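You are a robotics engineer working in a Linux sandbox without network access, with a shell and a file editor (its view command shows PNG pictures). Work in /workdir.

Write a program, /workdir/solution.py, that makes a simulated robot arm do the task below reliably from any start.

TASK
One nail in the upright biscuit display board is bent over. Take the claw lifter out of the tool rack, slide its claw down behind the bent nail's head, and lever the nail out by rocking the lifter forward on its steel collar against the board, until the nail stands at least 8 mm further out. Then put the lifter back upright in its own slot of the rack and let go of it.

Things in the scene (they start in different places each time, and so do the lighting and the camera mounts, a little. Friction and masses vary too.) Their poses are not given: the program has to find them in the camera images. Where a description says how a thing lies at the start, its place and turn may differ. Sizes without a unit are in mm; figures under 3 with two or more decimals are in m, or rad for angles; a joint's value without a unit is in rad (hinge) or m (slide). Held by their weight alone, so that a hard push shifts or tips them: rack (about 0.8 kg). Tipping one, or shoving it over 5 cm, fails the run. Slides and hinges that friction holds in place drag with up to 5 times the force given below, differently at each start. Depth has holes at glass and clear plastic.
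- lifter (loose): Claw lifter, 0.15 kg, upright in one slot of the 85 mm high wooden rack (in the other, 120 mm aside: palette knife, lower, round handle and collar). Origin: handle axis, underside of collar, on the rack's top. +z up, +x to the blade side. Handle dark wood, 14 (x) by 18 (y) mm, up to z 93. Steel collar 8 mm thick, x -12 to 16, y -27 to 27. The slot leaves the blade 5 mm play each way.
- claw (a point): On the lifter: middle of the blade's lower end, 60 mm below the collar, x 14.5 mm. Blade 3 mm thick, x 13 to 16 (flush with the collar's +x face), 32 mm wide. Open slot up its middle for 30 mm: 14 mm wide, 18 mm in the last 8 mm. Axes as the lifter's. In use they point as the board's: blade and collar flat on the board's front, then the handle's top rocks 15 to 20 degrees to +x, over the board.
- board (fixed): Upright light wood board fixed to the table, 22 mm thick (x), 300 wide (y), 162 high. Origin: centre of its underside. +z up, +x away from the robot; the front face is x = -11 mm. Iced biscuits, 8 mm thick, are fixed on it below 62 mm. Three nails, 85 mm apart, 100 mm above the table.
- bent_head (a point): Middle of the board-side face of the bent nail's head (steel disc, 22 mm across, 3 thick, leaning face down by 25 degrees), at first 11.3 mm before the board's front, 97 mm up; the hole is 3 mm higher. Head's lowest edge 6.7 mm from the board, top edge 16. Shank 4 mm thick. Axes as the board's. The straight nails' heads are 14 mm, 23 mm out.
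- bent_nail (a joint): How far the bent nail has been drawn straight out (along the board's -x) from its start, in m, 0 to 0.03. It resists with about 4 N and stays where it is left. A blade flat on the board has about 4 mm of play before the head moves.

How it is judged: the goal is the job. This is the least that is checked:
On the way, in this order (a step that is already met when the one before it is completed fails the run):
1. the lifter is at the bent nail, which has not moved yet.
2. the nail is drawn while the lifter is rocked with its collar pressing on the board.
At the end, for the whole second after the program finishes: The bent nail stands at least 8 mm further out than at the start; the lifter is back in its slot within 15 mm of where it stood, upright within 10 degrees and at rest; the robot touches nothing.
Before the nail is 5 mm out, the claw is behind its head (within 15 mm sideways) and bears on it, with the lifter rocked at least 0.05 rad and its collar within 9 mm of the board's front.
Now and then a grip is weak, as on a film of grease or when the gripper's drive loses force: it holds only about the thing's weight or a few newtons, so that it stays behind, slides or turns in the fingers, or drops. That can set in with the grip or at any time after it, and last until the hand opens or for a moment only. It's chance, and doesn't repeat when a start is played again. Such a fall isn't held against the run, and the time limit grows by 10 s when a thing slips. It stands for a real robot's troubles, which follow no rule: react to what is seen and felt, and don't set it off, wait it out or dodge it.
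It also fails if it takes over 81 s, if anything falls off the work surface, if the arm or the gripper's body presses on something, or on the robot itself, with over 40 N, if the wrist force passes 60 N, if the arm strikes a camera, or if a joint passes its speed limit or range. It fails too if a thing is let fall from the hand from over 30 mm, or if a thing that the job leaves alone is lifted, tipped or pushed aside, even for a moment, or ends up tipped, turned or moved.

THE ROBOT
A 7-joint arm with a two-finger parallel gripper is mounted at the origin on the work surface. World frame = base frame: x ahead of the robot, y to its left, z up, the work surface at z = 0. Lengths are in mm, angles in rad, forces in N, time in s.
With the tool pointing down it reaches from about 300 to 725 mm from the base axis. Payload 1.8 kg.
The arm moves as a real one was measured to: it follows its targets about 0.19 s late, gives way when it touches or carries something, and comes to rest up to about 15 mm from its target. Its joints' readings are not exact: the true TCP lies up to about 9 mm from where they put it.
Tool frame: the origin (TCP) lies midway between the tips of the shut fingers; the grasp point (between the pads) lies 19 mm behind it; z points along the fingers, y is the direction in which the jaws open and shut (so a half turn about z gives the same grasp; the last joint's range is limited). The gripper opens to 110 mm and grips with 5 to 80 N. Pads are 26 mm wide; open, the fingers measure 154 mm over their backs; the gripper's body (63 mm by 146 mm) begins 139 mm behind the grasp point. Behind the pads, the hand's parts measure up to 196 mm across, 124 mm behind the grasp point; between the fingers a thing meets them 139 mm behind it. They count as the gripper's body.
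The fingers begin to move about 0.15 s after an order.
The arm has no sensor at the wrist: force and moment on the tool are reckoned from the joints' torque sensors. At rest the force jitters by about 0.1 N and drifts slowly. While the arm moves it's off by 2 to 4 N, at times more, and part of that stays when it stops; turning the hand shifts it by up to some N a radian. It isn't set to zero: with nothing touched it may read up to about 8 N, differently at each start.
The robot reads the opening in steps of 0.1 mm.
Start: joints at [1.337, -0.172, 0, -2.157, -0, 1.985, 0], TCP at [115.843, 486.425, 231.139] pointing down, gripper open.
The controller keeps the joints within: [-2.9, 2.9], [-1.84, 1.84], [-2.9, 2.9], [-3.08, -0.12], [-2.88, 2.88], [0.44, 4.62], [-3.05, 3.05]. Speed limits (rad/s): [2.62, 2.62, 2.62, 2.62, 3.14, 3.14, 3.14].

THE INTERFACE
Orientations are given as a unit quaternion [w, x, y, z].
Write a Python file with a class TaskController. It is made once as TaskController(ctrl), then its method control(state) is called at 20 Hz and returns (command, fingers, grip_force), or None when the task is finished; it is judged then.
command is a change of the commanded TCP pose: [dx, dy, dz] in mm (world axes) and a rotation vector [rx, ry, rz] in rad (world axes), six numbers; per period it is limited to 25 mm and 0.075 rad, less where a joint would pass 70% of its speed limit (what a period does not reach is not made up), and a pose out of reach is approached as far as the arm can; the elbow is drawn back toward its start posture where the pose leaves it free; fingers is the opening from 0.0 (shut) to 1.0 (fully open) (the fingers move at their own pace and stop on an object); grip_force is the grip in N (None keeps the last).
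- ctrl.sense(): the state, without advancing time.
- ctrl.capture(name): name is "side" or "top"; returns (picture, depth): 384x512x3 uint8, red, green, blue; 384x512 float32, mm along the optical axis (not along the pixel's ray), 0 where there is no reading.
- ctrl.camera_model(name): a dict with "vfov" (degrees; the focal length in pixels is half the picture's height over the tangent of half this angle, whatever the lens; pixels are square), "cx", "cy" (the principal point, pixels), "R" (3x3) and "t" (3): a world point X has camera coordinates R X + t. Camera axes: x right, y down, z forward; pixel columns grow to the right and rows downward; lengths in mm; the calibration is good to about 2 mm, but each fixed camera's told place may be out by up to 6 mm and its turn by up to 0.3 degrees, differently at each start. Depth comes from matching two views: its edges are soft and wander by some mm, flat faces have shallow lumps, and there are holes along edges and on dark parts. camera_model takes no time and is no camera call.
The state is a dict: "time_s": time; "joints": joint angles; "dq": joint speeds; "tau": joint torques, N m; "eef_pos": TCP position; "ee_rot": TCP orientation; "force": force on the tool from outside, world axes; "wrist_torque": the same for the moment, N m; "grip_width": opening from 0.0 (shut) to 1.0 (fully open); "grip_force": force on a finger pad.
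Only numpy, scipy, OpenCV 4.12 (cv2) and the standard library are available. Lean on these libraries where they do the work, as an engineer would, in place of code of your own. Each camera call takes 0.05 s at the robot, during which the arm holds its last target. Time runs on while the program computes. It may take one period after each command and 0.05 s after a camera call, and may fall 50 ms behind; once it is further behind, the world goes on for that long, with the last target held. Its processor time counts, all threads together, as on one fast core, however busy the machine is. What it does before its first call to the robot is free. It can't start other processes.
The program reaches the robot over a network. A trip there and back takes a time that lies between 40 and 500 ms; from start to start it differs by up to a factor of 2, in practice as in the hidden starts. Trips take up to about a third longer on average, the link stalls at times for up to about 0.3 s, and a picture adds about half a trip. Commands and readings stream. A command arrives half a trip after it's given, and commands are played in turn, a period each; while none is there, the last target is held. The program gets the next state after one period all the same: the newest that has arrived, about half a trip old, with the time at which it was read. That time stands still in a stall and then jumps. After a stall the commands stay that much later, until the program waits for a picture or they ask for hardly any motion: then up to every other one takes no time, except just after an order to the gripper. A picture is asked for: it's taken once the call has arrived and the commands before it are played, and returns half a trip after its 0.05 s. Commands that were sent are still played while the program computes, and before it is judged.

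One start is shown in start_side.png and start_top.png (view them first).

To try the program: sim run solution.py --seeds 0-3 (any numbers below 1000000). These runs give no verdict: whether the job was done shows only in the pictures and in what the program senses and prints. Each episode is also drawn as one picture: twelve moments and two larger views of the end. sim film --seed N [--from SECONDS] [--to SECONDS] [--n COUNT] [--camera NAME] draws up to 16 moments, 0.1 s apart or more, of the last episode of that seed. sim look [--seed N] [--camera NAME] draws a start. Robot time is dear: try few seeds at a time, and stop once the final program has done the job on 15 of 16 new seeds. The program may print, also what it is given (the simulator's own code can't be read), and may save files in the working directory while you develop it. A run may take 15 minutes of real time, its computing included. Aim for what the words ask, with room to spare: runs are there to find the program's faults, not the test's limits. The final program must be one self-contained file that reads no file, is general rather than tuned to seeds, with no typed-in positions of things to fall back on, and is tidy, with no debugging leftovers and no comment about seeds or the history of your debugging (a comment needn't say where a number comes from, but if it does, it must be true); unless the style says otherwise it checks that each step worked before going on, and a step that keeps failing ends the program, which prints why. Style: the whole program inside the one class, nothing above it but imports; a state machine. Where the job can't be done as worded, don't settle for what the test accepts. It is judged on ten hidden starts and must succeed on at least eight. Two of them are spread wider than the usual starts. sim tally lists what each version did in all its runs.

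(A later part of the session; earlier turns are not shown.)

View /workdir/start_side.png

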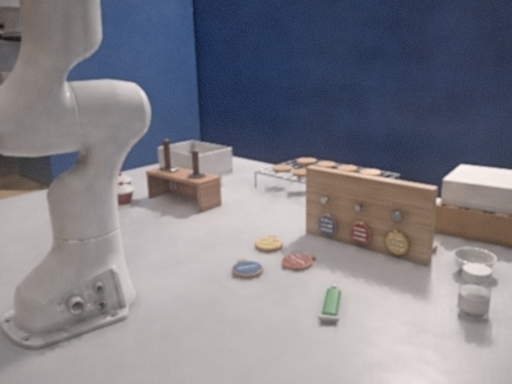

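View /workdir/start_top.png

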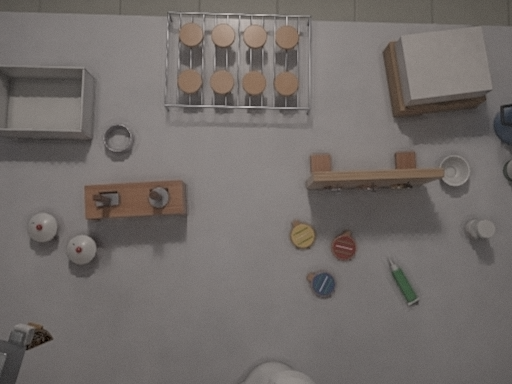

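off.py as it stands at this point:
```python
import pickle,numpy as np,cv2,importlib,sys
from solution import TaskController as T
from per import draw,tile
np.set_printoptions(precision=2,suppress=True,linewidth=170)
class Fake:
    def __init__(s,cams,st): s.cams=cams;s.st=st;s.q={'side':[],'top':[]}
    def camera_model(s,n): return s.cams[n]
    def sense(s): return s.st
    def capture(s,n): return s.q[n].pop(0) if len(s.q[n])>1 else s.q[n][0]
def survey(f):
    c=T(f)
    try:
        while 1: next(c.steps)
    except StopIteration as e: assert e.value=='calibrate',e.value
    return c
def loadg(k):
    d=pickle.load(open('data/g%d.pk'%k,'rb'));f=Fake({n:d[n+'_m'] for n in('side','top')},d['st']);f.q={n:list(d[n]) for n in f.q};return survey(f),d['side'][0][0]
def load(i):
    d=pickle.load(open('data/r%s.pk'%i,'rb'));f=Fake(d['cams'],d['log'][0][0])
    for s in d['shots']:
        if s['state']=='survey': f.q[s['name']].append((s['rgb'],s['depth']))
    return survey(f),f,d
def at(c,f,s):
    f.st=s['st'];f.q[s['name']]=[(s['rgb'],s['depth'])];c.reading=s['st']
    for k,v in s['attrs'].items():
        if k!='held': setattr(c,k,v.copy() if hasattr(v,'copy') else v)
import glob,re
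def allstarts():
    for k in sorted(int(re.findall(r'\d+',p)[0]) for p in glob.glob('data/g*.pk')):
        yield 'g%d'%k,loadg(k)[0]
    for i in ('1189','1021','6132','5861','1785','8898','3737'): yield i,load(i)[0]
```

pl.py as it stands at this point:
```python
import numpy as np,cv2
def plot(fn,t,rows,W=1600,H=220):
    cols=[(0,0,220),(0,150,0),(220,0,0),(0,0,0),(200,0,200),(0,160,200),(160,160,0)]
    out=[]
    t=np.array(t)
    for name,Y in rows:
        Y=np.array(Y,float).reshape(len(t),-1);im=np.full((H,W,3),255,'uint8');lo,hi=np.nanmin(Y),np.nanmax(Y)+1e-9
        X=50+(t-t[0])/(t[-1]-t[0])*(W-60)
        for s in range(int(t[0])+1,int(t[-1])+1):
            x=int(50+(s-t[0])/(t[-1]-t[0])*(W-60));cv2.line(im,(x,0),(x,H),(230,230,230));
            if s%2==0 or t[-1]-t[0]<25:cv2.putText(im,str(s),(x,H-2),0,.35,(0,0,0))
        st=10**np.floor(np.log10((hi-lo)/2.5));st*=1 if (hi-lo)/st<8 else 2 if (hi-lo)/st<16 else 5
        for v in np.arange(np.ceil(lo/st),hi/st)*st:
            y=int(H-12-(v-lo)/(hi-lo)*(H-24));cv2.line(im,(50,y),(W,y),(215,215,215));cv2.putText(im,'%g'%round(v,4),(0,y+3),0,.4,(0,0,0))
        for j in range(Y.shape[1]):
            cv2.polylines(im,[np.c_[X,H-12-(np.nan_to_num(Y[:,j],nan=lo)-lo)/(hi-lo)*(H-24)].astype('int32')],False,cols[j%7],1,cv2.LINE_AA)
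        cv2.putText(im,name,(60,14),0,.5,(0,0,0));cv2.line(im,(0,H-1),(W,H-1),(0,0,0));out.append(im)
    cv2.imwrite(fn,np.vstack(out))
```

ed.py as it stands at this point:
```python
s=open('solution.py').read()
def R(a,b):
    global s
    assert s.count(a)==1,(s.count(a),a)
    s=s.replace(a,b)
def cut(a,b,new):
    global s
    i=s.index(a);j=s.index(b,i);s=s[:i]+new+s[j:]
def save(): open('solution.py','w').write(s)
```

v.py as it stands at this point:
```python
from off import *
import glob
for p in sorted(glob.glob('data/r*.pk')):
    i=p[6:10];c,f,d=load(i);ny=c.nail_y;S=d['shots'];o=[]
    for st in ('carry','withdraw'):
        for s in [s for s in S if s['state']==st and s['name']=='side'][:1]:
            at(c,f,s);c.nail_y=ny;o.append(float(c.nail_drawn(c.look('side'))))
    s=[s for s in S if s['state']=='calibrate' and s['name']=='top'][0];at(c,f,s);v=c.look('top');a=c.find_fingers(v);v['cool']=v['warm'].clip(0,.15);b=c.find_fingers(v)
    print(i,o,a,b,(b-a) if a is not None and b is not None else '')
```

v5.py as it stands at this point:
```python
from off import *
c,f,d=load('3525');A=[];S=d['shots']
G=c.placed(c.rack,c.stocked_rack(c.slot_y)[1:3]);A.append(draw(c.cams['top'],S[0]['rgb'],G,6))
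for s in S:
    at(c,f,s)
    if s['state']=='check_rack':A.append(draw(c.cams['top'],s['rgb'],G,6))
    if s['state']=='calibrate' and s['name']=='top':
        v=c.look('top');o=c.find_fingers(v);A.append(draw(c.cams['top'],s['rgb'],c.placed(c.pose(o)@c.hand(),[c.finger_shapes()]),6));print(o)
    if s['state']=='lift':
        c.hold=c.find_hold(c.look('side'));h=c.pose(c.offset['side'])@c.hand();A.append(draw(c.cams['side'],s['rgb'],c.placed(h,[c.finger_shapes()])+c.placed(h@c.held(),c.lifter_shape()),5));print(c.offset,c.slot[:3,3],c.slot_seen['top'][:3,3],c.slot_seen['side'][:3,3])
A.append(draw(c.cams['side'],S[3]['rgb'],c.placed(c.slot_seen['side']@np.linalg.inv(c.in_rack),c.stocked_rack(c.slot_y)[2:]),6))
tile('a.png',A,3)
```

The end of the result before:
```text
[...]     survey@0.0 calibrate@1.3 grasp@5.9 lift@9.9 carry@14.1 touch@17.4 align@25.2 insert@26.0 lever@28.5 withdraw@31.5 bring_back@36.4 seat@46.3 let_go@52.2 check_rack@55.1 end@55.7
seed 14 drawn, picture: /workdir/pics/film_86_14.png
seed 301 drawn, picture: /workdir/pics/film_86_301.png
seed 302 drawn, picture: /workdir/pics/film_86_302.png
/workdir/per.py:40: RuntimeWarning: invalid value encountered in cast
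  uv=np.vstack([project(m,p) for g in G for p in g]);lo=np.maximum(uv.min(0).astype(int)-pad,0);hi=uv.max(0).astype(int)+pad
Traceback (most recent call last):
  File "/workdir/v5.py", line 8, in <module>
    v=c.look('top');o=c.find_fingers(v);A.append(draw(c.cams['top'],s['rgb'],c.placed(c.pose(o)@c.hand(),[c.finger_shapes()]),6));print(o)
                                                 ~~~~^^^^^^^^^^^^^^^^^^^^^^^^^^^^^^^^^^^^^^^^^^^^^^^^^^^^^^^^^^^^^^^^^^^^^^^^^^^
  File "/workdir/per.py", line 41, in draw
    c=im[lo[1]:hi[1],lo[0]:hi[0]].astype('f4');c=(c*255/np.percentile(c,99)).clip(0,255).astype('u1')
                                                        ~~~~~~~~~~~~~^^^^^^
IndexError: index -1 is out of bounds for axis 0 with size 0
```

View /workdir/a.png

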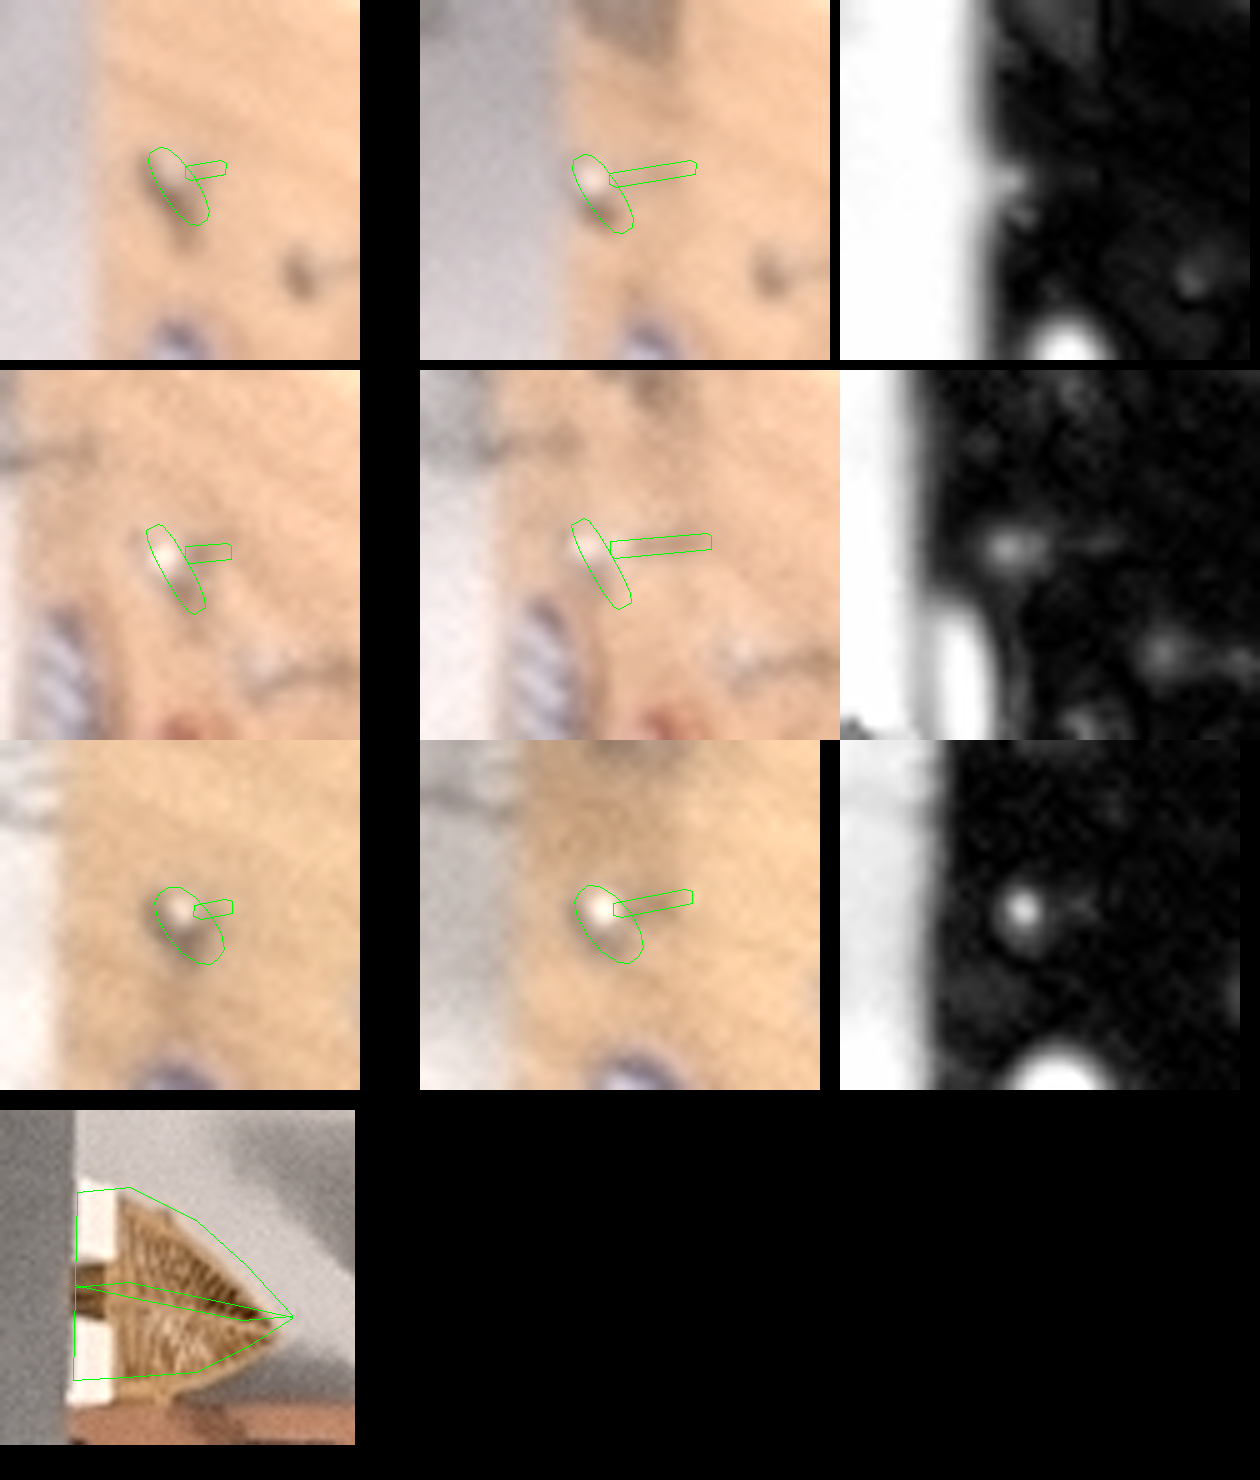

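```bash
cd /workdir; sed -i 's/o=c.find_fingers(v);A/o=c.find_fingers(v);print(o);o=o if o is not None else np.zeros(3);A/' v5.py; export OMP_NUM_THREADS=1; python3 v5.py
cat > v6.py <<'E'
from off import *
from pl import plot
c,f,d=load(sys.argv[1]);L=[l for l in d['log'] if float(sys.argv[2])<l[0]['time_s']<float(sys.argv[3])]
s=[s for s in d['shots'] if s['state']=='withdraw'][0];at(c,f,s);inv=np.linalg.inv(c.head);P=[];Q=[];T=[];F=[];M=[]
for l in L:
    c.reading=l[0];h=inv@c.hand()@c.held();P.append(c.apply(h,c.CLAW));Q.append(c.apply(h,c.PIVOT));T.append([c.tilt(c.hand()),*__import__('scipy').spatial.transform.Rotation.from_matrix(h[:3,:3]).as_rotvec()[[0,2]]]);F.append(inv[:3,:3]@l[0]['force']);M.append(inv[:3,:3]@l[0]['wrist_torque'])
P=np.array(P);Q=np.array(Q)
plot('p.png',[l[0]['time_s'] for l in L],[('x claw,pivot',np.c_[P[:,0],Q[:,0]].clip(-25,25)),('y',np.c_[P[:,1],Q[:,1]].clip(-12,12)),('z',np.c_[P[:,2],Q[:,2]].clip(-40,70)),('tilt roll yaw',T),('F',F),('M',M)],H=240)
E
python3 v6.py 3737 17 44
```

View /workdir/a.png

View /workdir/p.png

```text
None
[0. 0. 0.]
None
[0. 0. 0.]
 24.3 s  hold [-15.9 -10.2   2.6] 0.13 (0.13 0.14)
{'side': array([-0.08,  0.82,  3.37]), 'top': array([-25.36, -14.05,  -4.29])} [463.62 311.45  77.04] [421.6  293.71  85.  ] [426.44 290.38  88.79]
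```

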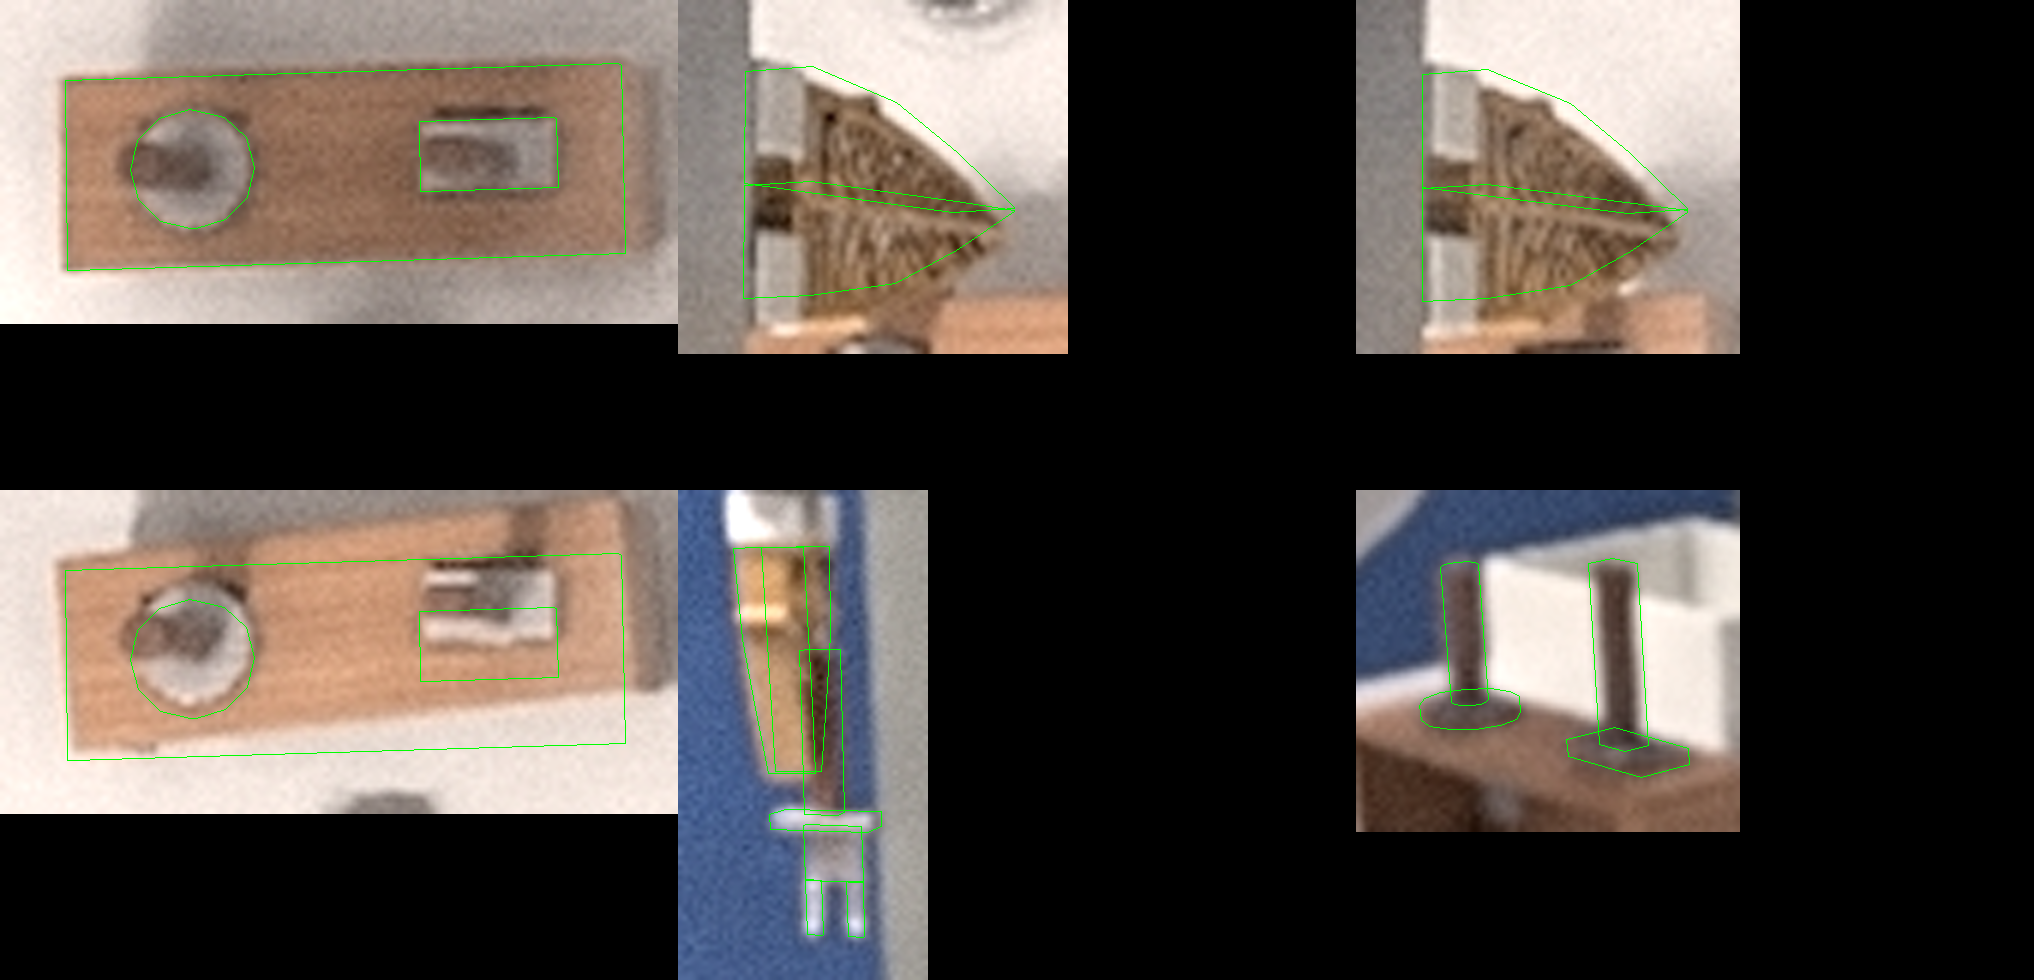

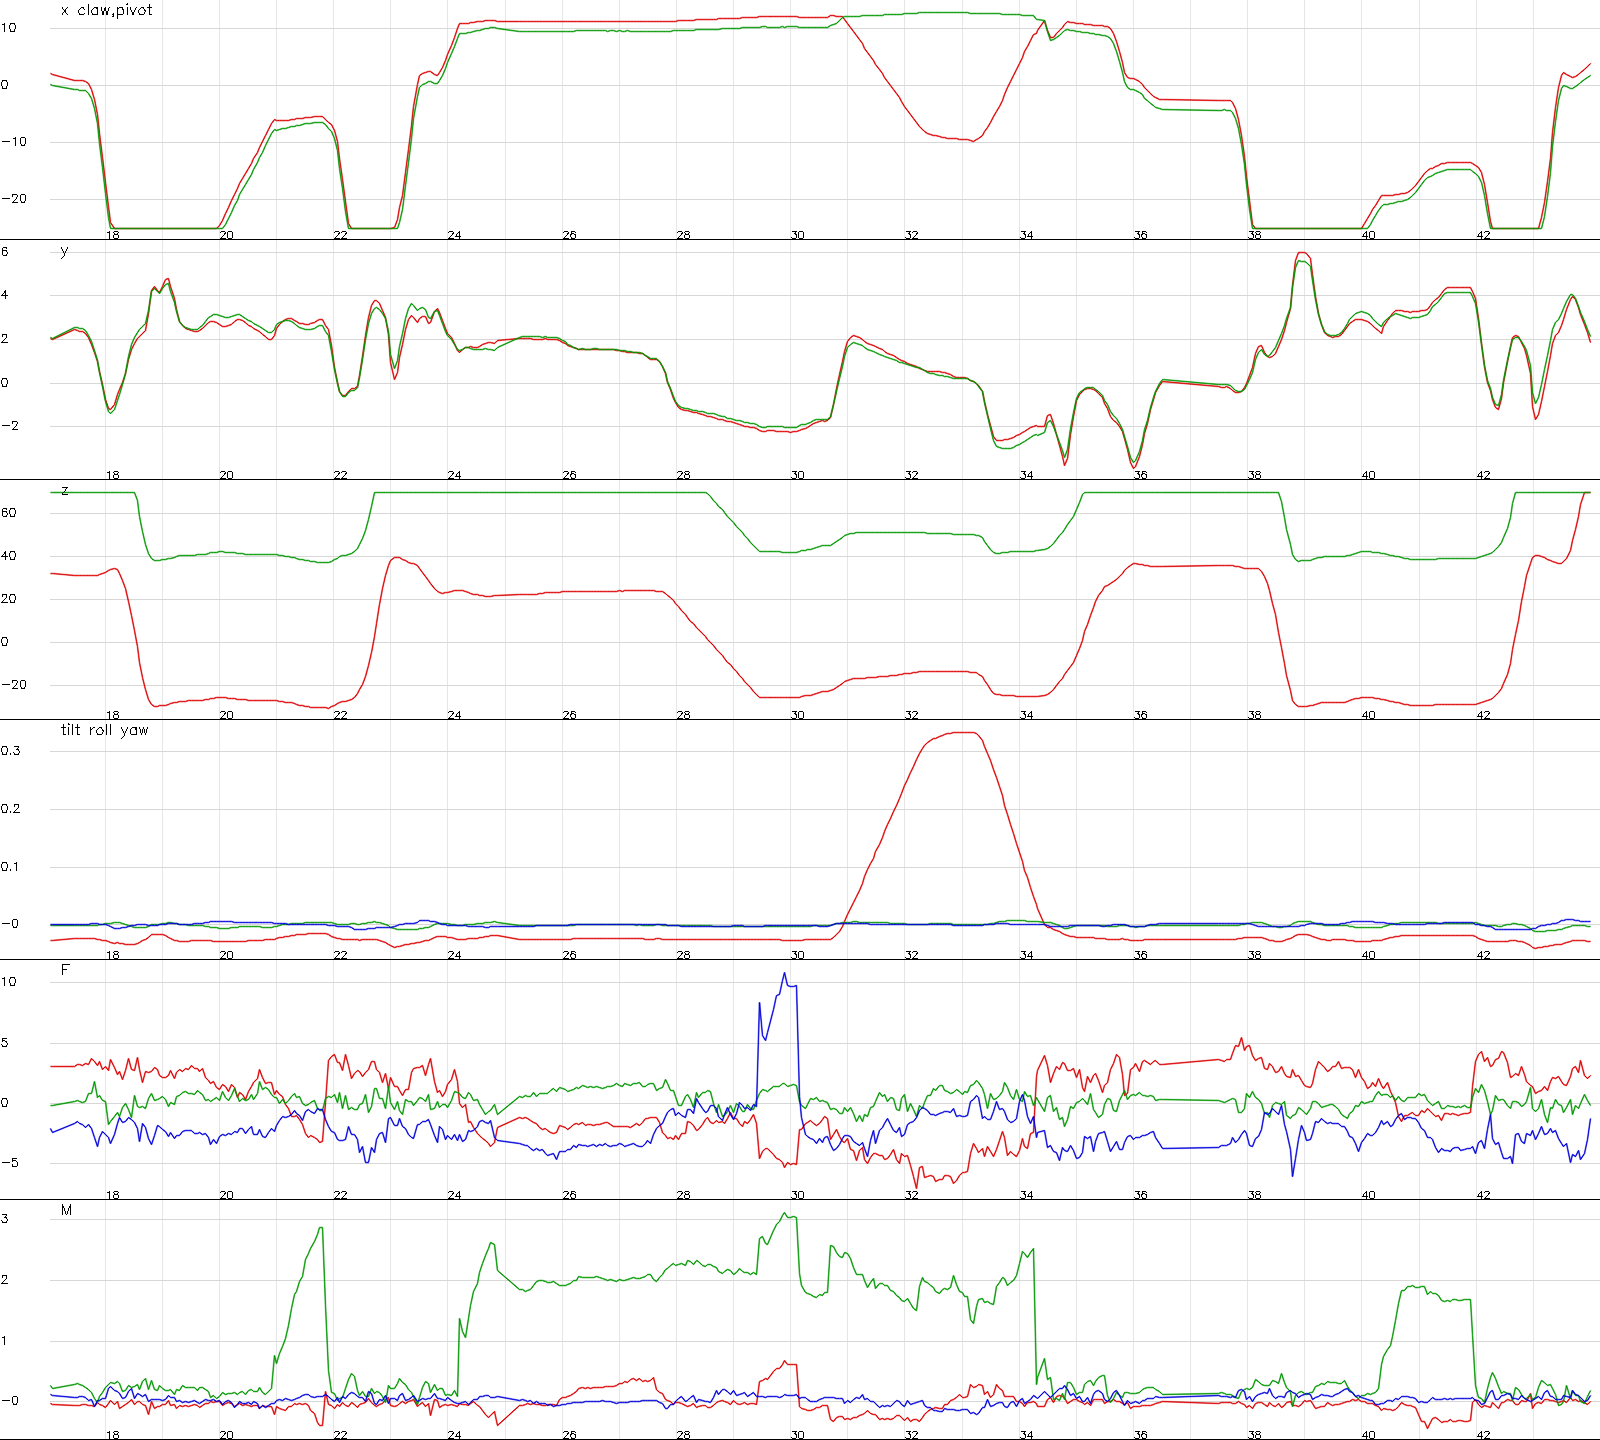

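```bash
cd /workdir; python3 - <<'E'
from ed import *
R('''        busy = {name: cv2.blur((view["warm"] > 0.09).astype("f4"), (31, 31)) for name, view in self.backdrop.items()}
''','''        clearance = {name: cv2.distanceTransform((cv2.blur(view["warm"], (5, 5)) < limit).astype("u1"), cv2.DIST_L2, 3)
                     for (name, view), limit in zip(self.backdrop.items(), (0.055, 0.09))}
''')
R("cost += 3000 * busy[name][v, u]","cost += 25 * max(0, 26 - clearance[name][v, u])")
R('''        self.slot = self.triangulate(self.slot_seen)
''','''        self.slot = self.triangulate(self.slot_seen)
        misses = [self.across(name, seen[:3, 3]) @ (seen[:3, 3] - self.offset[name] - self.slot[:3, 3])
                  for name, seen in self.slot_seen.items()]
        if np.linalg.norm(misses) > 5.5:
            return self.retry("calibrate", "the two cameras disagree about the lifter's place", "calibrate")
''')
R("MOVED, ENOUGH = 5.0, 10.0","MOVED, ENOUGH = 4.0, 10.0")
R("region = self.region(view, self.placed(seen, tips), int(5 + 1.5 * blur))\n            seen, left = self.fit_across(view, feature, seen, fingers, (blur,), region)",
  "region = self.region(view, self.placed(seen, tips), int(5 + 1.5 * blur))\n            seen, left = self.fit_across(view, feature, seen, fingers, (blur,), region)")
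R('''        feature, length = ("orange", 130) if view["name"] == "side" else ("warm", 35)
''','''        feature, length = ("orange", 130) if view["name"] == "side" else ("warm", 35)
        view["warm"] = np.minimum(view["warm"], 0.15)
''')
save()
E
cat > v.py <<'E'
from off import *
import glob
for p in sorted(glob.glob('data/r*.pk')):
    i=p[6:10];c,f,d=load(i);S=d['shots'];off={}
    for n in('side','top'):
        s=[s for s in S if s['state']=='calibrate' and s['name']==n][0];at(c,f,s);off[n]=c.find_fingers(c.look(n))
    if off['top'] is None: print(i,'none');continue
    c.offset=off;sl=c.triangulate(c.slot_seen);m=np.linalg.norm([c.across(n,s[:3,3])@(s[:3,3]-off[n]-sl[:3,3]) for n,s in c.slot_seen.items()]);print(i,round(m,1),end=' | ')
print()
print(*[(c.showing_pose()[:2,3]-c.slot_seen['top'][:2,3]).round() for i,c in allstarts()])
c,f,d=load('8134');s=[s for s in d['shots'] if s['state']=='withdraw' and s['name']=='side'][0];at(c,f,s);v=c.look('side')
head=lambda dr:[c.nail_shapes(c.nail_y,dr)[1][:1]]
for view in(c.backdrop['side'],v):
    rg=c.mark_steel(view,c.board_side,head(0)+head(10)+head(20),3);px=np.transpose(rg[::-1]).astype(float)
    sh=np.array([c.coverage('side',c.placed(c.board_side,head(x)),px,1.2)[:,0] for x in range(-4,22,2)]);print(sh@view['steel'][rg]/(np.linalg.norm(sh,axis=1)+.1))
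E
OMP_NUM_THREADS=1 python3 v.py; cat solution.py
```

```text
0728 1.4 | 0890 1.1 | 1013 0.7 | 1021 0.2 | 1189 1.9 | 1552 0.6 | 1785 1.7 | 2440 3.1 | 2980 0.1 | 3186 1.5 | 3525 none
3540 2.2 | 3654 1.3 | 3737 0.8 | 3826 2.3 | 4189 1.1 | 4222 0.1 | 4784 1.1 | 5184 0.6 | 5477 0.5 | 5861 0.6 | 5922 0.2 | 6132 0.5 | 6607 3.3 | 6948 1.2 | 8106 0.5 | 8134 0.7 | 8176 1.2 | 8898 1.1 | 
[80. 20.] [80.  0.] [ 80. -40.] [80.  0.] [-100. -140.] [ 60. -80.] [60. 40.] [ 80. -40.] [ 80. -60.] [80. 40.] [20. 80.] [20. 80.] [80. 20.] [80. 20.] [80. 40.] [120. -80.] [ -60. -160.] [100.   0.] [80. 40.] [ 100. -100.] [100. -20.] [80. 40.] [100.   0.] [ 80. -80.] [100. -40.] [80.  0.] [80. 20.] [ 60. -60.] [100.   0.] [-120.    0.] [80.  0.] [80.  0.] [-80.  60.] [80.  0.] [100. -20.] [ 80. -40.] [100.   0.] [60. 60.] [100. -40.] [  60. -100.] [100. -20.] [ 120. -100.] [80.  0.] [ 80. -60.] [80.  0.] [ -80. -180.] [120. -80.]
[0.21 0.25 0.27 0.26 0.23 0.18 0.14 0.1  0.07 0.05 0.03 0.02 0.01]
[0.09 0.09 0.1  0.11 0.12 0.12 0.12 0.1  0.08 0.06 0.04 0.02 0.01]
import itertools

import cv2
import numpy as np
from scipy.optimize import least_squares
from scipy.spatial.transform import Rotation


class TaskController:
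    """Levers the bent nail out with the claw lifter and puts the lifter back.

    A state machine: each state_* method is a generator that yields one command per period
    and returns the name of the next state. Poses are 4x4 matrices; lengths are in mm.
    """

    DT = 0.05
    MAX_TRIES = 4

    # Arm: link table (a, d, sine of the twist), stiffness and joint friction.
    LINKS = ((0, 333, 0), (0, 0, -1), (0, 316, 1), (82.5, 0, 1), (-82.5, 384, -1), (0, 0, 1), (88, 0, 1))
    FLANGE, TCP = 107.0, 348.3
    JOINT_STIFFNESS = np.array([40, 30, 50, 25, 35, 25, 10.0])
    FLANGE_STIFFNESS = np.array([400, 400, 400, 15, 15, 15.0])
    FRICTION = np.array([0.32, 0.87, 0.33, 0.80, 0.77, 0.73, 0.30])
    LAG = 8                     # periods from a command to the reading that shows it
    OPENING = 110.0
    UP = np.array([0.0, 0.0, 1.0])
    HAND_DOWN = np.array([1, 1, 0]) * np.pi / np.sqrt(2)    # rotation vector: fingers down, jaws along x

    # Things, in their own frames.
    RACK_TOP, SLOT_X, SLOT_Y = 85.0, 1.0, 60.0
    NAIL_Y = (-85.0, 0.0, 85.0)
    HEAD = np.array([-22.3, 0.0, 97.0])
    CLAW = np.array([16.0, 0.0, -60.0])      # on the blade's board-side face
    PIVOT = np.array([16.0, 0.0, 8.0])       # the collar's edge that the lifter rocks on
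    WEIGHT = 1.5

    # The job.
    GRIP_Z, GRIP_FORCE = 40.0, 70.0                   # the fingertips' height on the handle; N
    VIEW_Z, TRAVEL_Z, LOOK_Z = 240.0, 190.0, 121.0    # heights of the claw
    STRADDLE_Z, BACK_OFF = 72.0, 5.0                  # the claw with its slot's end on the shank; lift from there
    LEAN, ROCK = -0.025, 0.335                        # tilt when sliding and when levered
    SLIDE_PRESS, LEVER_PRESS = 4.5, 7.0               # N on the board
    SLIP = 10.0                                       # a shift in the fingers beyond the camera's errors
    MOVED, ENOUGH = 4.0, 10.0                         # the draw to be seen after a full stroke, and without one
    LAST_ATTEMPT_S = 53.0                             # after that there is only time to put the lifter back
    NAIL_SEARCH = (0, -7, 7, -12, 12)
    SLOT_SEARCH = ((0, 0), (0, 0), (4, 0), (-4, 0), (0, 4), (0, -4))
    # Where to go when the grip's force gives out in a state.
    WAY_BACK = {"lift": "lower", "carry": "bring_back", "touch": "withdraw", "align": "withdraw",
                "insert": "withdraw", "lever": "withdraw"}

    def __init__(self, ctrl):
        self.ctrl = ctrl
        self.cams = {name: ctrl.camera_model(name) for name in ("side", "top")}
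        self.reading = ctrl.sense()
        self.fresh = True
        self.sent = self.hand()
        self.path = [self.hand()] * (self.LAG + 1)
        self.integral = np.zeros(7)
        self.feedback = np.zeros(6)
        self.free_axis = None       # direction in which the position is left to a contact
        self.press = 0.0            # force along free_axis
        self.fingers = 1.0
        self.holding = False
        self.hold = np.zeros(3)     # how the lifter sits in the fingers, see hold_pose()
        self.grip_sound = True
        self.white, self.backdrop, self.offset = {}, {}, {}
        self.shown_at = []
        self.slot_refined = False
        self.levered = self.nail_out = False
        self.failure = None
        self.tries = {}
        self.enter("survey")

    # ------------------------------------------------------------------ state machine

    def control(self, state):
        self.fresh = state["time_s"] > self.reading["time_s"]
        self.reading = state
        if self.holding:
            self.watch_grip()
        while self.state != "end":
            try:
                return next(self.steps), self.fingers, self.GRIP_FORCE
            except StopIteration as finished:
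                self.enter(finished.value)
        self.say("stopped: " + self.failure if self.failure else "done: the nail is out and the lifter is back")
        return None

    def enter(self, state):
        self.state = state
        if state != "end":
            self.steps = getattr(self, "state_" + state)()

    def say(self, text):
        print("%5.1f s  %s" % (self.reading["time_s"], text))

    def retry(self, step, why, state, otherwise="end", limit=MAX_TRIES):
        """The state that deals with a failed step, or the way out if the step keeps failing."""
        self.say(why)
        self.tries[step] = self.tries.get(step, 0) + 1
        if self.tries[step] < limit:
            return state
        self.failure = why
        return otherwise

    def watch_grip(self):
        if self.gap() < 6:
            self.holding = False
            self.enter(self.retry("drop", "the lifter has left the fingers", "let_go"))
        elif self.grip_sound and self.reading["grip_force"] < 0.3 * self.GRIP_FORCE:
            self.say("the grip has lost its force")
            self.grip_sound = False
            if self.state in self.WAY_BACK:
                self.enter(self.WAY_BACK[self.state])

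    def worth_going_on(self):
        if not self.nail_out and not self.failure and self.reading["time_s"] > self.LAST_ATTEMPT_S:
            self.failure = "no time is left for another try at the nail"
        return not self.nail_out and not self.failure

    def state_survey(self):
        """Find the rack, the lifter, the board and the bent nail in each camera's own frame."""
        yield self.step()
        top, side = self.look("top", 2), self.look("side", 3)
        self.backdrop = {"top": top, "side": side}
        rack, board = self.find_wood(top, (65, 105), (77, 225)), self.find_wood(top, (135, 185), (22, 290))
        if rack is None or board is None:
            return self.retry("survey", "cannot see the rack and the board", "survey")
        self.rack = self.fit_on_table(top, rack, [self.rack_shape()])[0]
        board = self.fit_on_table(top, board, [self.board_shape()])[0]
        self.slot_y = self.which_slot(top)
        self.board_seen = {"top": board,
                           "side": self.fit_across(side, "warm", board, [self.board_shape()], (3, 1.5, 0))[0]}
        self.nails = self.rank_nails(side)
        self.choose_nail()
        rack_side = self.find_handles(side, self.board_side @ np.linalg.inv(board) @ self.rack)
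        self.in_rack = self.pose([self.SLOT_X, self.slot_y, self.RACK_TOP])
        self.slot_seen = {"top": self.rack @ self.in_rack, "side": rack_side @ self.in_rack}
        return "calibrate"

    def state_calibrate(self):
        """Show the shut fingers to both cameras near the rack, to tie the cameras to the arm."""
        self.fingers = 0.0
        self.shown_at.append(self.showing_pose())
        yield from self.move(self.shown_at[-1])
        yield from self.settle()
        for name in self.cams:
            offset = self.find_fingers(self.look(name))
            if offset is None:
                return self.retry("calibrate", "cannot see the fingers in the %s camera" % name, "calibrate")
            self.offset[name] = offset
        self.slot = self.triangulate(self.slot_seen)
        misses = [self.across(name, seen[:3, 3]) @ (seen[:3, 3] - self.offset[name] - self.slot[:3, 3])
                  for name, seen in self.slot_seen.items()]
        if np.linalg.norm(misses) > 5.5:
            return self.retry("calibrate", "the two cameras disagree about the lifter's place", "calibrate")
        self.head = self.triangulate(self.head_seen)
        self.stands = self.slot
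        return "grasp"

    def state_grasp(self):
        """Grip the handle from above, with the jaws across its thin side."""
        self.fingers, self.hold = 0.5, np.zeros(3)
        grip = self.hand_for(self.stands)
        yield from self.move(self.raised(grip, 80))
        yield from self.settle(4.0)
        if not (yield from self.feel(grip, 70)):
            return self.retry("grasp", "the fingers met something on the way to the handle", "let_go")
        yield from self.settle()
        yield from self.set_fingers(0.0)
        if not 9 < self.gap() < 17:
            return self.retry("grasp", "the fingers did not close on the handle", "let_go")
        self.gripped_at = self.hand()
        self.holding = self.grip_sound = True
        return "lift"

    def state_lift(self):
        """Draw the lifter out of its slot and see how it sits in the fingers."""
        yield from self.move(self.raised(self.path[-1], 85), 70)
        yield from self.move(self.hand_for(self.rack_view()))
        yield from self.settle(3.0)
        if not self.inspect(self.look("side"), facing=True):
            return self.retry("grip", "the lifter did not come up cleanly", "seat", "seat")
        if not self.slot_refined and abs(self.hold[1]) < 6:
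            shift = self.apply(self.gripped_at @ self.held(), self.CLAW) - self.apply(self.slot, self.CLAW)
            self.slot, self.slot_refined = self.pose(shift) @ self.slot, True
        return "carry"

    def state_lower(self):
        """Undo a lift that has gone wrong, straight down if the blade is still over its slot."""
        if self.path[-1][2, 3] > self.gripped_at[2, 3] + 50:
            yield from self.move(self.raised(self.gripped_at, 100))
            return self.retry("grip", "putting the lifter back to grip it afresh", "bring_back", "bring_back")
        yield from self.feel(self.raised(self.gripped_at, -3), 45)
        return self.retry("grip", "gripping the lifter afresh", "let_go", "let_go")

    def state_carry(self):
        """Bring the claw before the board, above the bent nail."""
        yield from self.travel(self.at_nail(18, self.LOOK_Z + 8))
        yield from self.settle(3.0)
        return "touch" if self.inspect(self.look("side")) else "bring_back"

    def state_touch(self):
        """Find the board's front by laying the blade against it."""
        yield from self.move(self.hand_for(self.at_nail(12, self.LOOK_Z)))
        if (yield from self.feel(self.hand_for(self.at_nail(-25, self.LOOK_Z)), 20)):
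            return self.retry("nail", "the blade did not meet the board", "withdraw", "withdraw")
        self.free_axis, self.press = self.head[:3, 0], self.SLIDE_PRESS
        self.stop_at_hand(self.free_axis)
        yield from self.pause(0.3)
        return "align"

    def state_align(self):
        """With the blade on the board, the side camera shows where the nail is from the claw."""
        side = self.look("side")
        if not self.inspect(side):
            return "withdraw"
        self.head = self.locate_head(side) @ self.pose([0, self.NAIL_SEARCH[self.tries.get("insert", 0)], 0])
        yield from self.move(self.hand_for(self.at_nail(0, self.LOOK_Z)), 30)
        yield from self.settle(1.2, self.UP)
        return "insert"

    def state_insert(self):
        """Slide the claw down the board until the end of its slot rests on the nail's shank."""
        yield from self.feel(self.hand_for(self.at_nail(0, self.STRADDLE_Z - 20)), 30, 12)
        self.stop_at_hand(self.UP)
        if -8 < self.claw_from_head()[2] + self.HEAD[2] - self.STRADDLE_Z < 14:
            return "lever"
        yield from self.move(self.hand_for(self.at_nail(0, self.LOOK_Z)), 50)
        yield from self.settle(2.5)
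        return self.retry("insert", "the claw did not straddle the nail", "align", "withdraw", len(self.NAIL_SEARCH))

    def state_lever(self):
        """Rock the lifter forward on its collar."""
        claw_z = self.claw_from_head()[2] + self.HEAD[2] + self.BACK_OFF
        angle = self.LEAN
        yield from self.move(self.hand_for(self.rocked_pose(claw_z, angle)), 10)
        self.press = self.LEVER_PRESS
        while self.tilt(self.hand()) < self.ROCK - 0.012:
            if angle > self.ROCK + 0.12:
                return self.retry("nail", "the lifter does not rock far enough", "withdraw", "withdraw")
            angle += self.DT * (0.22 if angle < self.ROCK - 0.02 else 0.035)
            yield self.step(self.hand_for(self.rocked_pose(claw_z, angle)))
        yield from self.pause(0.3)
        self.levered = True
        return "withdraw"

    def state_withdraw(self):
        """Rock back, slide the claw up off the nail and measure how far the nail stands out."""
        if self.free_axis is not None:
            pivot = self.apply(np.linalg.inv(self.head) @ self.path[-1] @ self.held(), self.PIVOT)
            claw_z = pivot[2] + self.HEAD[2] - self.PIVOT[2] + self.CLAW[2]
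            self.press = self.SLIDE_PRESS
            for angle in np.arange(self.tilt(self.path[-1]), 0, -0.3 * self.DT):
                yield self.step(self.hand_for(self.rocked_pose(claw_z, angle)))
            self.free_axis, self.press = None, 0.0
            yield from self.move(self.hand_for(self.at_nail(1.5, claw_z)))
            yield from self.move(self.hand_for(self.at_nail(1.5, self.LOOK_Z + 4)), 50)
        yield from self.move(self.hand_for(self.at_nail(14, self.LOOK_Z + 12)))
        yield from self.settle(3.0)
        side = self.look("side", 2)
        drawn = self.nail_drawn(side)
        self.say("the nail stands %.1f mm further out" % drawn)
        sound = self.inspect(side)
        full_stroke, self.levered = self.levered and sound, False
        self.nail_out = drawn > (self.MOVED if full_stroke else self.ENOUGH)
        self.follow_rack(self.look("top"))
        if not (self.worth_going_on() and sound):
            return "bring_back"
        if full_stroke and self.nails:
            self.choose_nail()
            self.head = self.triangulate(self.head_seen)
            self.tries["insert"] = 0
        return self.retry("draw", "the nail is not far enough out", "touch", "bring_back")

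    def state_bring_back(self):
        """Carry the lifter to the rack and see how it sits in the fingers."""
        yield from self.travel(self.rack_view())
        yield from self.settle(3.0)
        self.inspect(self.look("side"), facing=True)
< truncated lines 288-669 >
...w["cool"] / ground, 0, 1)

    def coverage(self, name, groups, pixels, blur):
        """The share of each pixel taken by each group (later ones in front) and by the ground."""
        shares, rest = [], np.ones(len(pixels))
        for group in reversed(groups):
            share = 0
            for shape in group:
                points = self.project(name, shape)
                hull = points[cv2.convexHull(points.astype("f4"), returnPoints=False)[:, 0]]
                edges = np.roll(hull, -1, 0) - hull
                normals = edges[:, ::-1] * [1, -1] / (np.linalg.norm(edges, axis=1)[:, None] + 1e-9)
                outside = normals @ pixels.T - (normals * hull).sum(1)[:, None]
                share = share + 0.5 - 0.5 * np.tanh(outside.max(0) / (1.2 * blur))
            share = np.minimum(share, 1) * rest
            shares.append(share)
            rest = rest - share
        return np.transpose(shares[::-1] + [rest])

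    def region(self, view, groups, margin):
        """The pixels on or near the shapes, less those where something much nearer hides them."""
        mask = np.zeros(view["depth"].shape, "u1")
        for shape in itertools.chain(*groups):
            cv2.fillConvexPoly(mask, cv2.convexHull(self.project(view["name"], shape).round().astype("i4")), 1)
        mask = cv2.dilate(mask, cv2.getStructuringElement(cv2.MORPH_ELLIPSE, (2 * margin + 1,) * 2))
        cam = self.cams[view["name"]]
        nearest = min((shape @ cam["R"][2]).min() for shape in itertools.chain(*groups)) + cam["t"][2]
        hidden = ((view["depth"] > 0) & (view["depth"] < nearest - 120)).astype("u1")
        return np.nonzero(mask > cv2.dilate(hidden, np.ones((9, 9))))

    def mismatch(self, view, feature, region, blur):
        """A function from shapes to their difference from the view, with each group's shade fitted."""
        image = cv2.GaussianBlur(view[feature], (0, 0), blur) if blur else view[feature]
        values, pixels = image[region], np.transpose(region[::-1]).astype(float)

        def residuals(groups):
            shares = self.coverage(view["name"], groups, pixels, np.hypot(blur, 1.0))
            normal = shares.T @ shares + 1e-3 * np.eye(shares.shape[1])
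            return values - shares @ np.linalg.solve(normal, shares.T @ values)

        return residuals

    def fit(self, view, feature, build, start, blurs, region=None):
        """Adjust the parameters of build() until its shapes match the view; also the share left unexplained."""
        for blur in blurs:
            pixels = region or self.region(view, build(start), int(4 + 2 * blur))
            if len(pixels[0]) < 30:
                return np.array(start), 1.0
            residuals = self.mismatch(view, feature, pixels, blur)
            result = least_squares(lambda x: residuals(build(x)), start, loss="soft_l1", f_scale=0.03,
                                   x_scale="jac", max_nfev=15, ftol=1e-4)
            start = result.x
        return start, np.sum(result.fun ** 2) / (np.sum(residuals([]) ** 2) + 1e-9)

    def fit_on_table(self, view, guess, groups, region=None):
        def where(x):
            return guess @ self.pose([x[0], x[1], 0], [0, 0, x[2] / 100])

        x, left = self.fit(view, "warm", lambda x: self.placed(where(x), groups), np.zeros(3), (2, 0), region)
        return where(x), left

    def fit_across(self, view, feature, guess, groups, blurs, region=None):
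        """Slide a pose across the line of sight until its shapes match the view."""
        axes = self.across(view["name"], guess[:3, 3])
        x, left = self.fit(view, feature, lambda x: self.placed(self.pose(x @ axes) @ guess, groups),
                           np.zeros(2), blurs, region)
        return self.pose(x @ axes) @ guess, left

    # ------------------------------------------------------------------ finding things

    def find_wood(self, top, heights, size):
        """Rough pose of the wooden top face of that height and size, its x pointing away from the robot."""
        points, valid = self.cloud("top", top["depth"]), top["depth"] > 0
        height = points[..., 2] - np.median(points[..., 2][valid & (abs(points[..., 2]) < 25)])
        mask = valid & (top["warm"] > 0.05) & (height > heights[0]) & (height < heights[1])
        count, labels = cv2.connectedComponents(cv2.morphologyEx(mask.astype("u1"), cv2.MORPH_CLOSE, np.ones((5, 5))))
        best, least = None, 70
        for label in range(1, count):
            patch = points[mask & (labels == label)][:, :2]
            if len(patch) > 150:
                spread, axes = np.linalg.eigh(np.cov(patch.T))
                miss = np.abs(np.sqrt(12 * spread) - size).sum()
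                if miss < least:
                    best, least = self.pose([*patch.mean(0), 0], [0, 0, np.arctan(axes[1, 0] / axes[0, 0])]), miss
        return best

    def which_slot(self, top):
        """The lifter's slot: the one with the oblong collar, where the knife's is round."""
        def tools(slot_y):
            return self.placed(self.rack, self.stocked_rack(slot_y)[1:])

        residuals = self.mismatch(top, "warm", self.region(top, tools(self.SLOT_Y), 0), 0)
        return min((-self.SLOT_Y, self.SLOT_Y), key=lambda y: np.sum(residuals(tools(y)) ** 2))

    def mark_steel(self, side, board, groups, margin):
        """Add the feature "steel" (unlike the wood around) to a view; return the board's pixels near the shapes."""
        face = np.zeros(side["depth"].shape, "u1")
        corners = self.project("side", self.apply(board, self.box((-11,), (-150, 150), (66, 162))))
        cv2.fillConvexPoly(face, cv2.convexHull(corners.round().astype("i4")), 1)
        face = cv2.erode(face, np.ones((7, 7)))

        def against_wood(image):
            image = image / image[face > 0].mean()
            spread = cv2.GaussianBlur(image * face, (0, 0), 5) / (cv2.GaussianBlur(face.astype("f4"), (0, 0), 5) + 1e-6)
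            wood = cv2.medianBlur((100 * np.where(face, image, spread)).clip(1, 255).astype("u1"), 17)
            return 100 * image / wood - 1

        greyer = np.clip(-cv2.GaussianBlur(against_wood(side["warm"]), (0, 0), 0.5), 0, 1)
        shade = np.clip(against_wood(side["colour"].mean(2)), -0.4, 0.4)
        side["steel"] = 0.15 * np.hypot(greyer, 1.3 * shade)
        rows, columns = self.region(side, self.placed(board, groups), margin)
        on_face = face[rows, columns] > 0
        return rows[on_face], columns[on_face]

    def rank_nails(self, side):
        """Each nail's place along the board, the likeliest to be bent first, with the board's pose if it is."""
        board = self.board_seen["side"]
        region = self.mark_steel(side, board, sum((self.nail_shapes(y) for y in self.NAIL_Y), []), 4)
        fits = {y: self.fit_across(side, "steel", board, self.nail_shapes(y), (1.5, 0.7), region) for y in self.NAIL_Y}
        return [(y, fits[y][0]) for y in sorted(fits, key=lambda y: fits[y][1])]

    def choose_nail(self):
        """Take the next nail of the ranking as the bent one."""
        self.nail_y, self.board_side = self.nails.pop(0)
        at_head = self.pose(self.HEAD + [0, self.nail_y, 0])
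        self.head_seen = {"top": self.board_seen["top"] @ at_head,
                          "side": (self.board_seen["side"] + self.board_side) / 2 @ at_head}

    def find_handles(self, side, rack):
        """The rack's pose as the side camera has it: the guess, slid sideways onto the two dark handles."""
        handles = self.stocked_rack(self.slot_y)[-1]
        middles = [shape.clip([-np.inf, -np.inf, 125], [np.inf, np.inf, 150]) for shape in handles]
        right = self.across("side", rack[:3, 3])[0]
        region = self.region(side, self.placed(rack, [middles]), 6)
        x, _ = self.fit(side, "cool", lambda x: self.placed(self.pose(x * right) @ rack, [handles]), [0.0], (2, 0), region)
        return self.pose(x * right) @ rack

    def follow_rack(self, top):
        """Move the slot along with the rack if that has been pushed."""
        rack, left = self.fit_on_table(top, self.rack, [self.rack_shape()])
        before, now = (pose @ self.in_rack for pose in (self.rack, rack))
        change = self.difference(now, before)
        self.say("rack %s %.2f" % (change.round(2), left))
        if left < 0.6 and np.linalg.norm(change[:3]) > 2.5:
            self.rack, self.slot = rack, self.displaced(self.slot, change)

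    def find_standing(self, top):
        """The lifter's pose in the arm's frame if its collar lies on the rack at its slot, or None."""
        slot, (_, collar, handle) = self.rack @ self.in_rack, self.lifter_shape()
        region = self.region(top, self.placed(slot, [collar]), 5)
        seen, left = self.fit_on_table(top, slot, [collar, handle], region)
        on_collar = top["warm"][self.region(top, self.placed(seen, [collar]), 0)]
        steel = np.mean(on_collar < 0.65 * np.percentile(top["warm"][region], 70)) if len(on_collar) else 0
        change = self.difference(seen, slot)
        self.say("standing %s %.2f %.2f" % (change.round(2), left, steel))
        if left < 0.7 and steel > 0.45 and np.linalg.norm(change[:3]) < 10:
            return self.displaced(self.slot, change)
        return None

    def find_fingers(self, view):
        """The shift from where the arm puts its shut fingers to where a camera sees them, or None."""
        hand, fingers = self.hand(), [self.finger_shapes()]
        feature, length = ("orange", 130) if view["name"] == "side" else ("warm", 35)
        view["warm"] = np.minimum(view["warm"], 0.15)
        tips = [[np.maximum(shape, [-np.inf, -length / 2, -length]).clip(None, length / 2) for shape in fingers[0]]]
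        seen = hand
        for blur in (3, 1.5, 0):
            region = self.region(view, self.placed(seen, tips), int(5 + 1.5 * blur))
            seen, left = self.fit_across(view, feature, seen, fingers, (blur,), region)
        offset = seen[:3, 3] - hand[:3, 3]
        return offset if left < 0.6 and np.linalg.norm(offset) < 30 else None

    def find_hold(self, side):
        """How the lifter sits between the pads, or None if the side camera does not show it there."""
        hand = self.pose(self.offset["side"]) @ self.hand()
        fingers, lifter = self.placed(hand, [self.finger_shapes()]), self.lifter_shape()

        def build(hold):
            return self.placed(hand @ self.hold_pose(hold), lifter) + fingers

        # Search every turn and slide by correlation, then refine the best.
        centre = self.project("side", hand[:3, 3]).round().astype(int)
        v, u = np.mgrid[-25:50, -50:51]
        window = np.c_[u.ravel(), v.ravel()] + centre.astype(float)
        evidence = cv2.getRectSubPix(side["new"], (161, 135), (float(centre[0]), centre[1] + 12.0))
        v, u = np.mgrid[-55:80, -80:81]
        evidence *= self.coverage("side", fingers, np.c_[u.ravel(), v.ravel()] + centre, 1.0)[:, 1].reshape(u.shape)
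        evidence -= cv2.GaussianBlur(evidence, (0, 0), 4)
        slides = np.array(list(itertools.product(range(-12, 13, 2), range(-30, 51, 2))))
        shifts = self.project("side", self.apply(hand, np.insert(slides, 1, 0, 1))) - self.project("side", hand[:3, 3])
        columns, rows = np.clip(shifts.round().astype(int) + 30, 0, 60).T
        best = (-np.inf, None)
        for turn in range(-80, 81, 8):
            shape = 1 - self.coverage("side", build([0, 0, turn])[:3], window, 0.7)[:, -1].reshape(75, 101)
            scores = cv2.matchTemplate(evidence, shape.astype("f4"), cv2.TM_CCORR)[rows, columns]
            if scores.max() > best[0]:
                best = (scores.max(), [*slides[scores.argmax()], turn])

        def refine(guess):
            shown = [[self.box((-7, 7), (-9, 9), (8, max(10, self.GRIP_Z + guess[1] - 10)))]] + lifter[:2]
            region = self.region(side, self.placed(hand @ self.hold_pose(guess), shown), 4)
            return self.fit(side, "new", build, np.array(guess, float), (1, 0), region)

        as_before, anew = refine(self.hold), refine(best[1])
        hold, left = anew if anew[1] < as_before[1] - 0.08 else as_before
        self.say("hold %s %.2f (%.2f %.2f)" % (hold.round(1), left, as_before[1], anew[1]))
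        return hold if left < 0.65 else None

    def inspect(self, side, facing=False):
        """Whether the grip is still to be trusted. A slip, or a view of the blade's face, updates the hold."""
        hold = self.find_hold(side)
        if hold is None:
            self.say("cannot make out the lifter in the fingers")
            return False
        ends = [self.apply(self.hand() @ self.hold_pose(h), [self.PIVOT, self.CLAW]) for h in (hold, self.hold)]
        moved = np.linalg.norm((ends[0] - ends[1]) @ self.across("side", ends[0][0]).T, axis=1).max()
        if self.grip_sound and moved > self.SLIP:
            self.say("the lifter has slipped %.0f mm in the fingers" % moved)
            self.grip_sound = False
        if facing or moved > self.SLIP:
            self.hold = hold
        return self.grip_sound

    def locate_head(self, side):
        """The head's pose, with the claw on the board and in the side camera's view.

        The touch gives the head's plane, and the line of sight, taken relative to the lifter, the place
        in it. The more that line grazes the board, the more the two cameras' joint estimate counts instead.
        """
        rough, lifter, shape = self.triangulate(self.head_seen), self.hand() @ self.held(), self.lifter_shape()
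        guess = self.pose(self.offset["side"]) @ lifter
        region = self.region(side, self.placed(guess, shape[:2]), 5)
        seen = self.fit_across(side, "new", guess, shape, (1, 0), region)[0]
        eye = self.apply(np.linalg.inv(rough), self.eye("side") - (seen - lifter)[:3, 3])
        ray = (self.head_seen["side"][:3, 3] - self.eye("side")) @ rough[:3, :3]
        depth = self.apply(np.linalg.inv(rough) @ lifter, self.CLAW)[0] + 11 + self.HEAD[0]
        _, aside, above = eye + ray * (depth - eye[0]) / ray[0]
        weight = 1 / (1 + (np.linalg.norm(ray[:2]) / ray[0]) ** 4 / 16)
        return rough @ self.pose([depth, weight * aside, 0.6 * above])

    def nail_drawn(self, side):
        """How much further out the bent nail's head is than in the first view."""
        def head(drawn):
            return [self.nail_shapes(self.nail_y, drawn)[1][:1]]

        trials, found = np.arange(-4, 22, 0.25), []
        for view in (self.backdrop["side"], side):
            region = self.mark_steel(view, self.board_side, head(0) + head(10) + head(20), 3)
            steel, pixels = view["steel"][region], np.transpose(region[::-1]).astype(float)
            shares = np.array([self.coverage("side", self.placed(self.board_side, head(drawn)), pixels, 1.2)[:, 0]
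                               for drawn in trials])
            found.append(trials[np.argmax(shares @ steel / (np.linalg.norm(shares, axis=1) + 0.1))])
        return found[1] - found[0]
```

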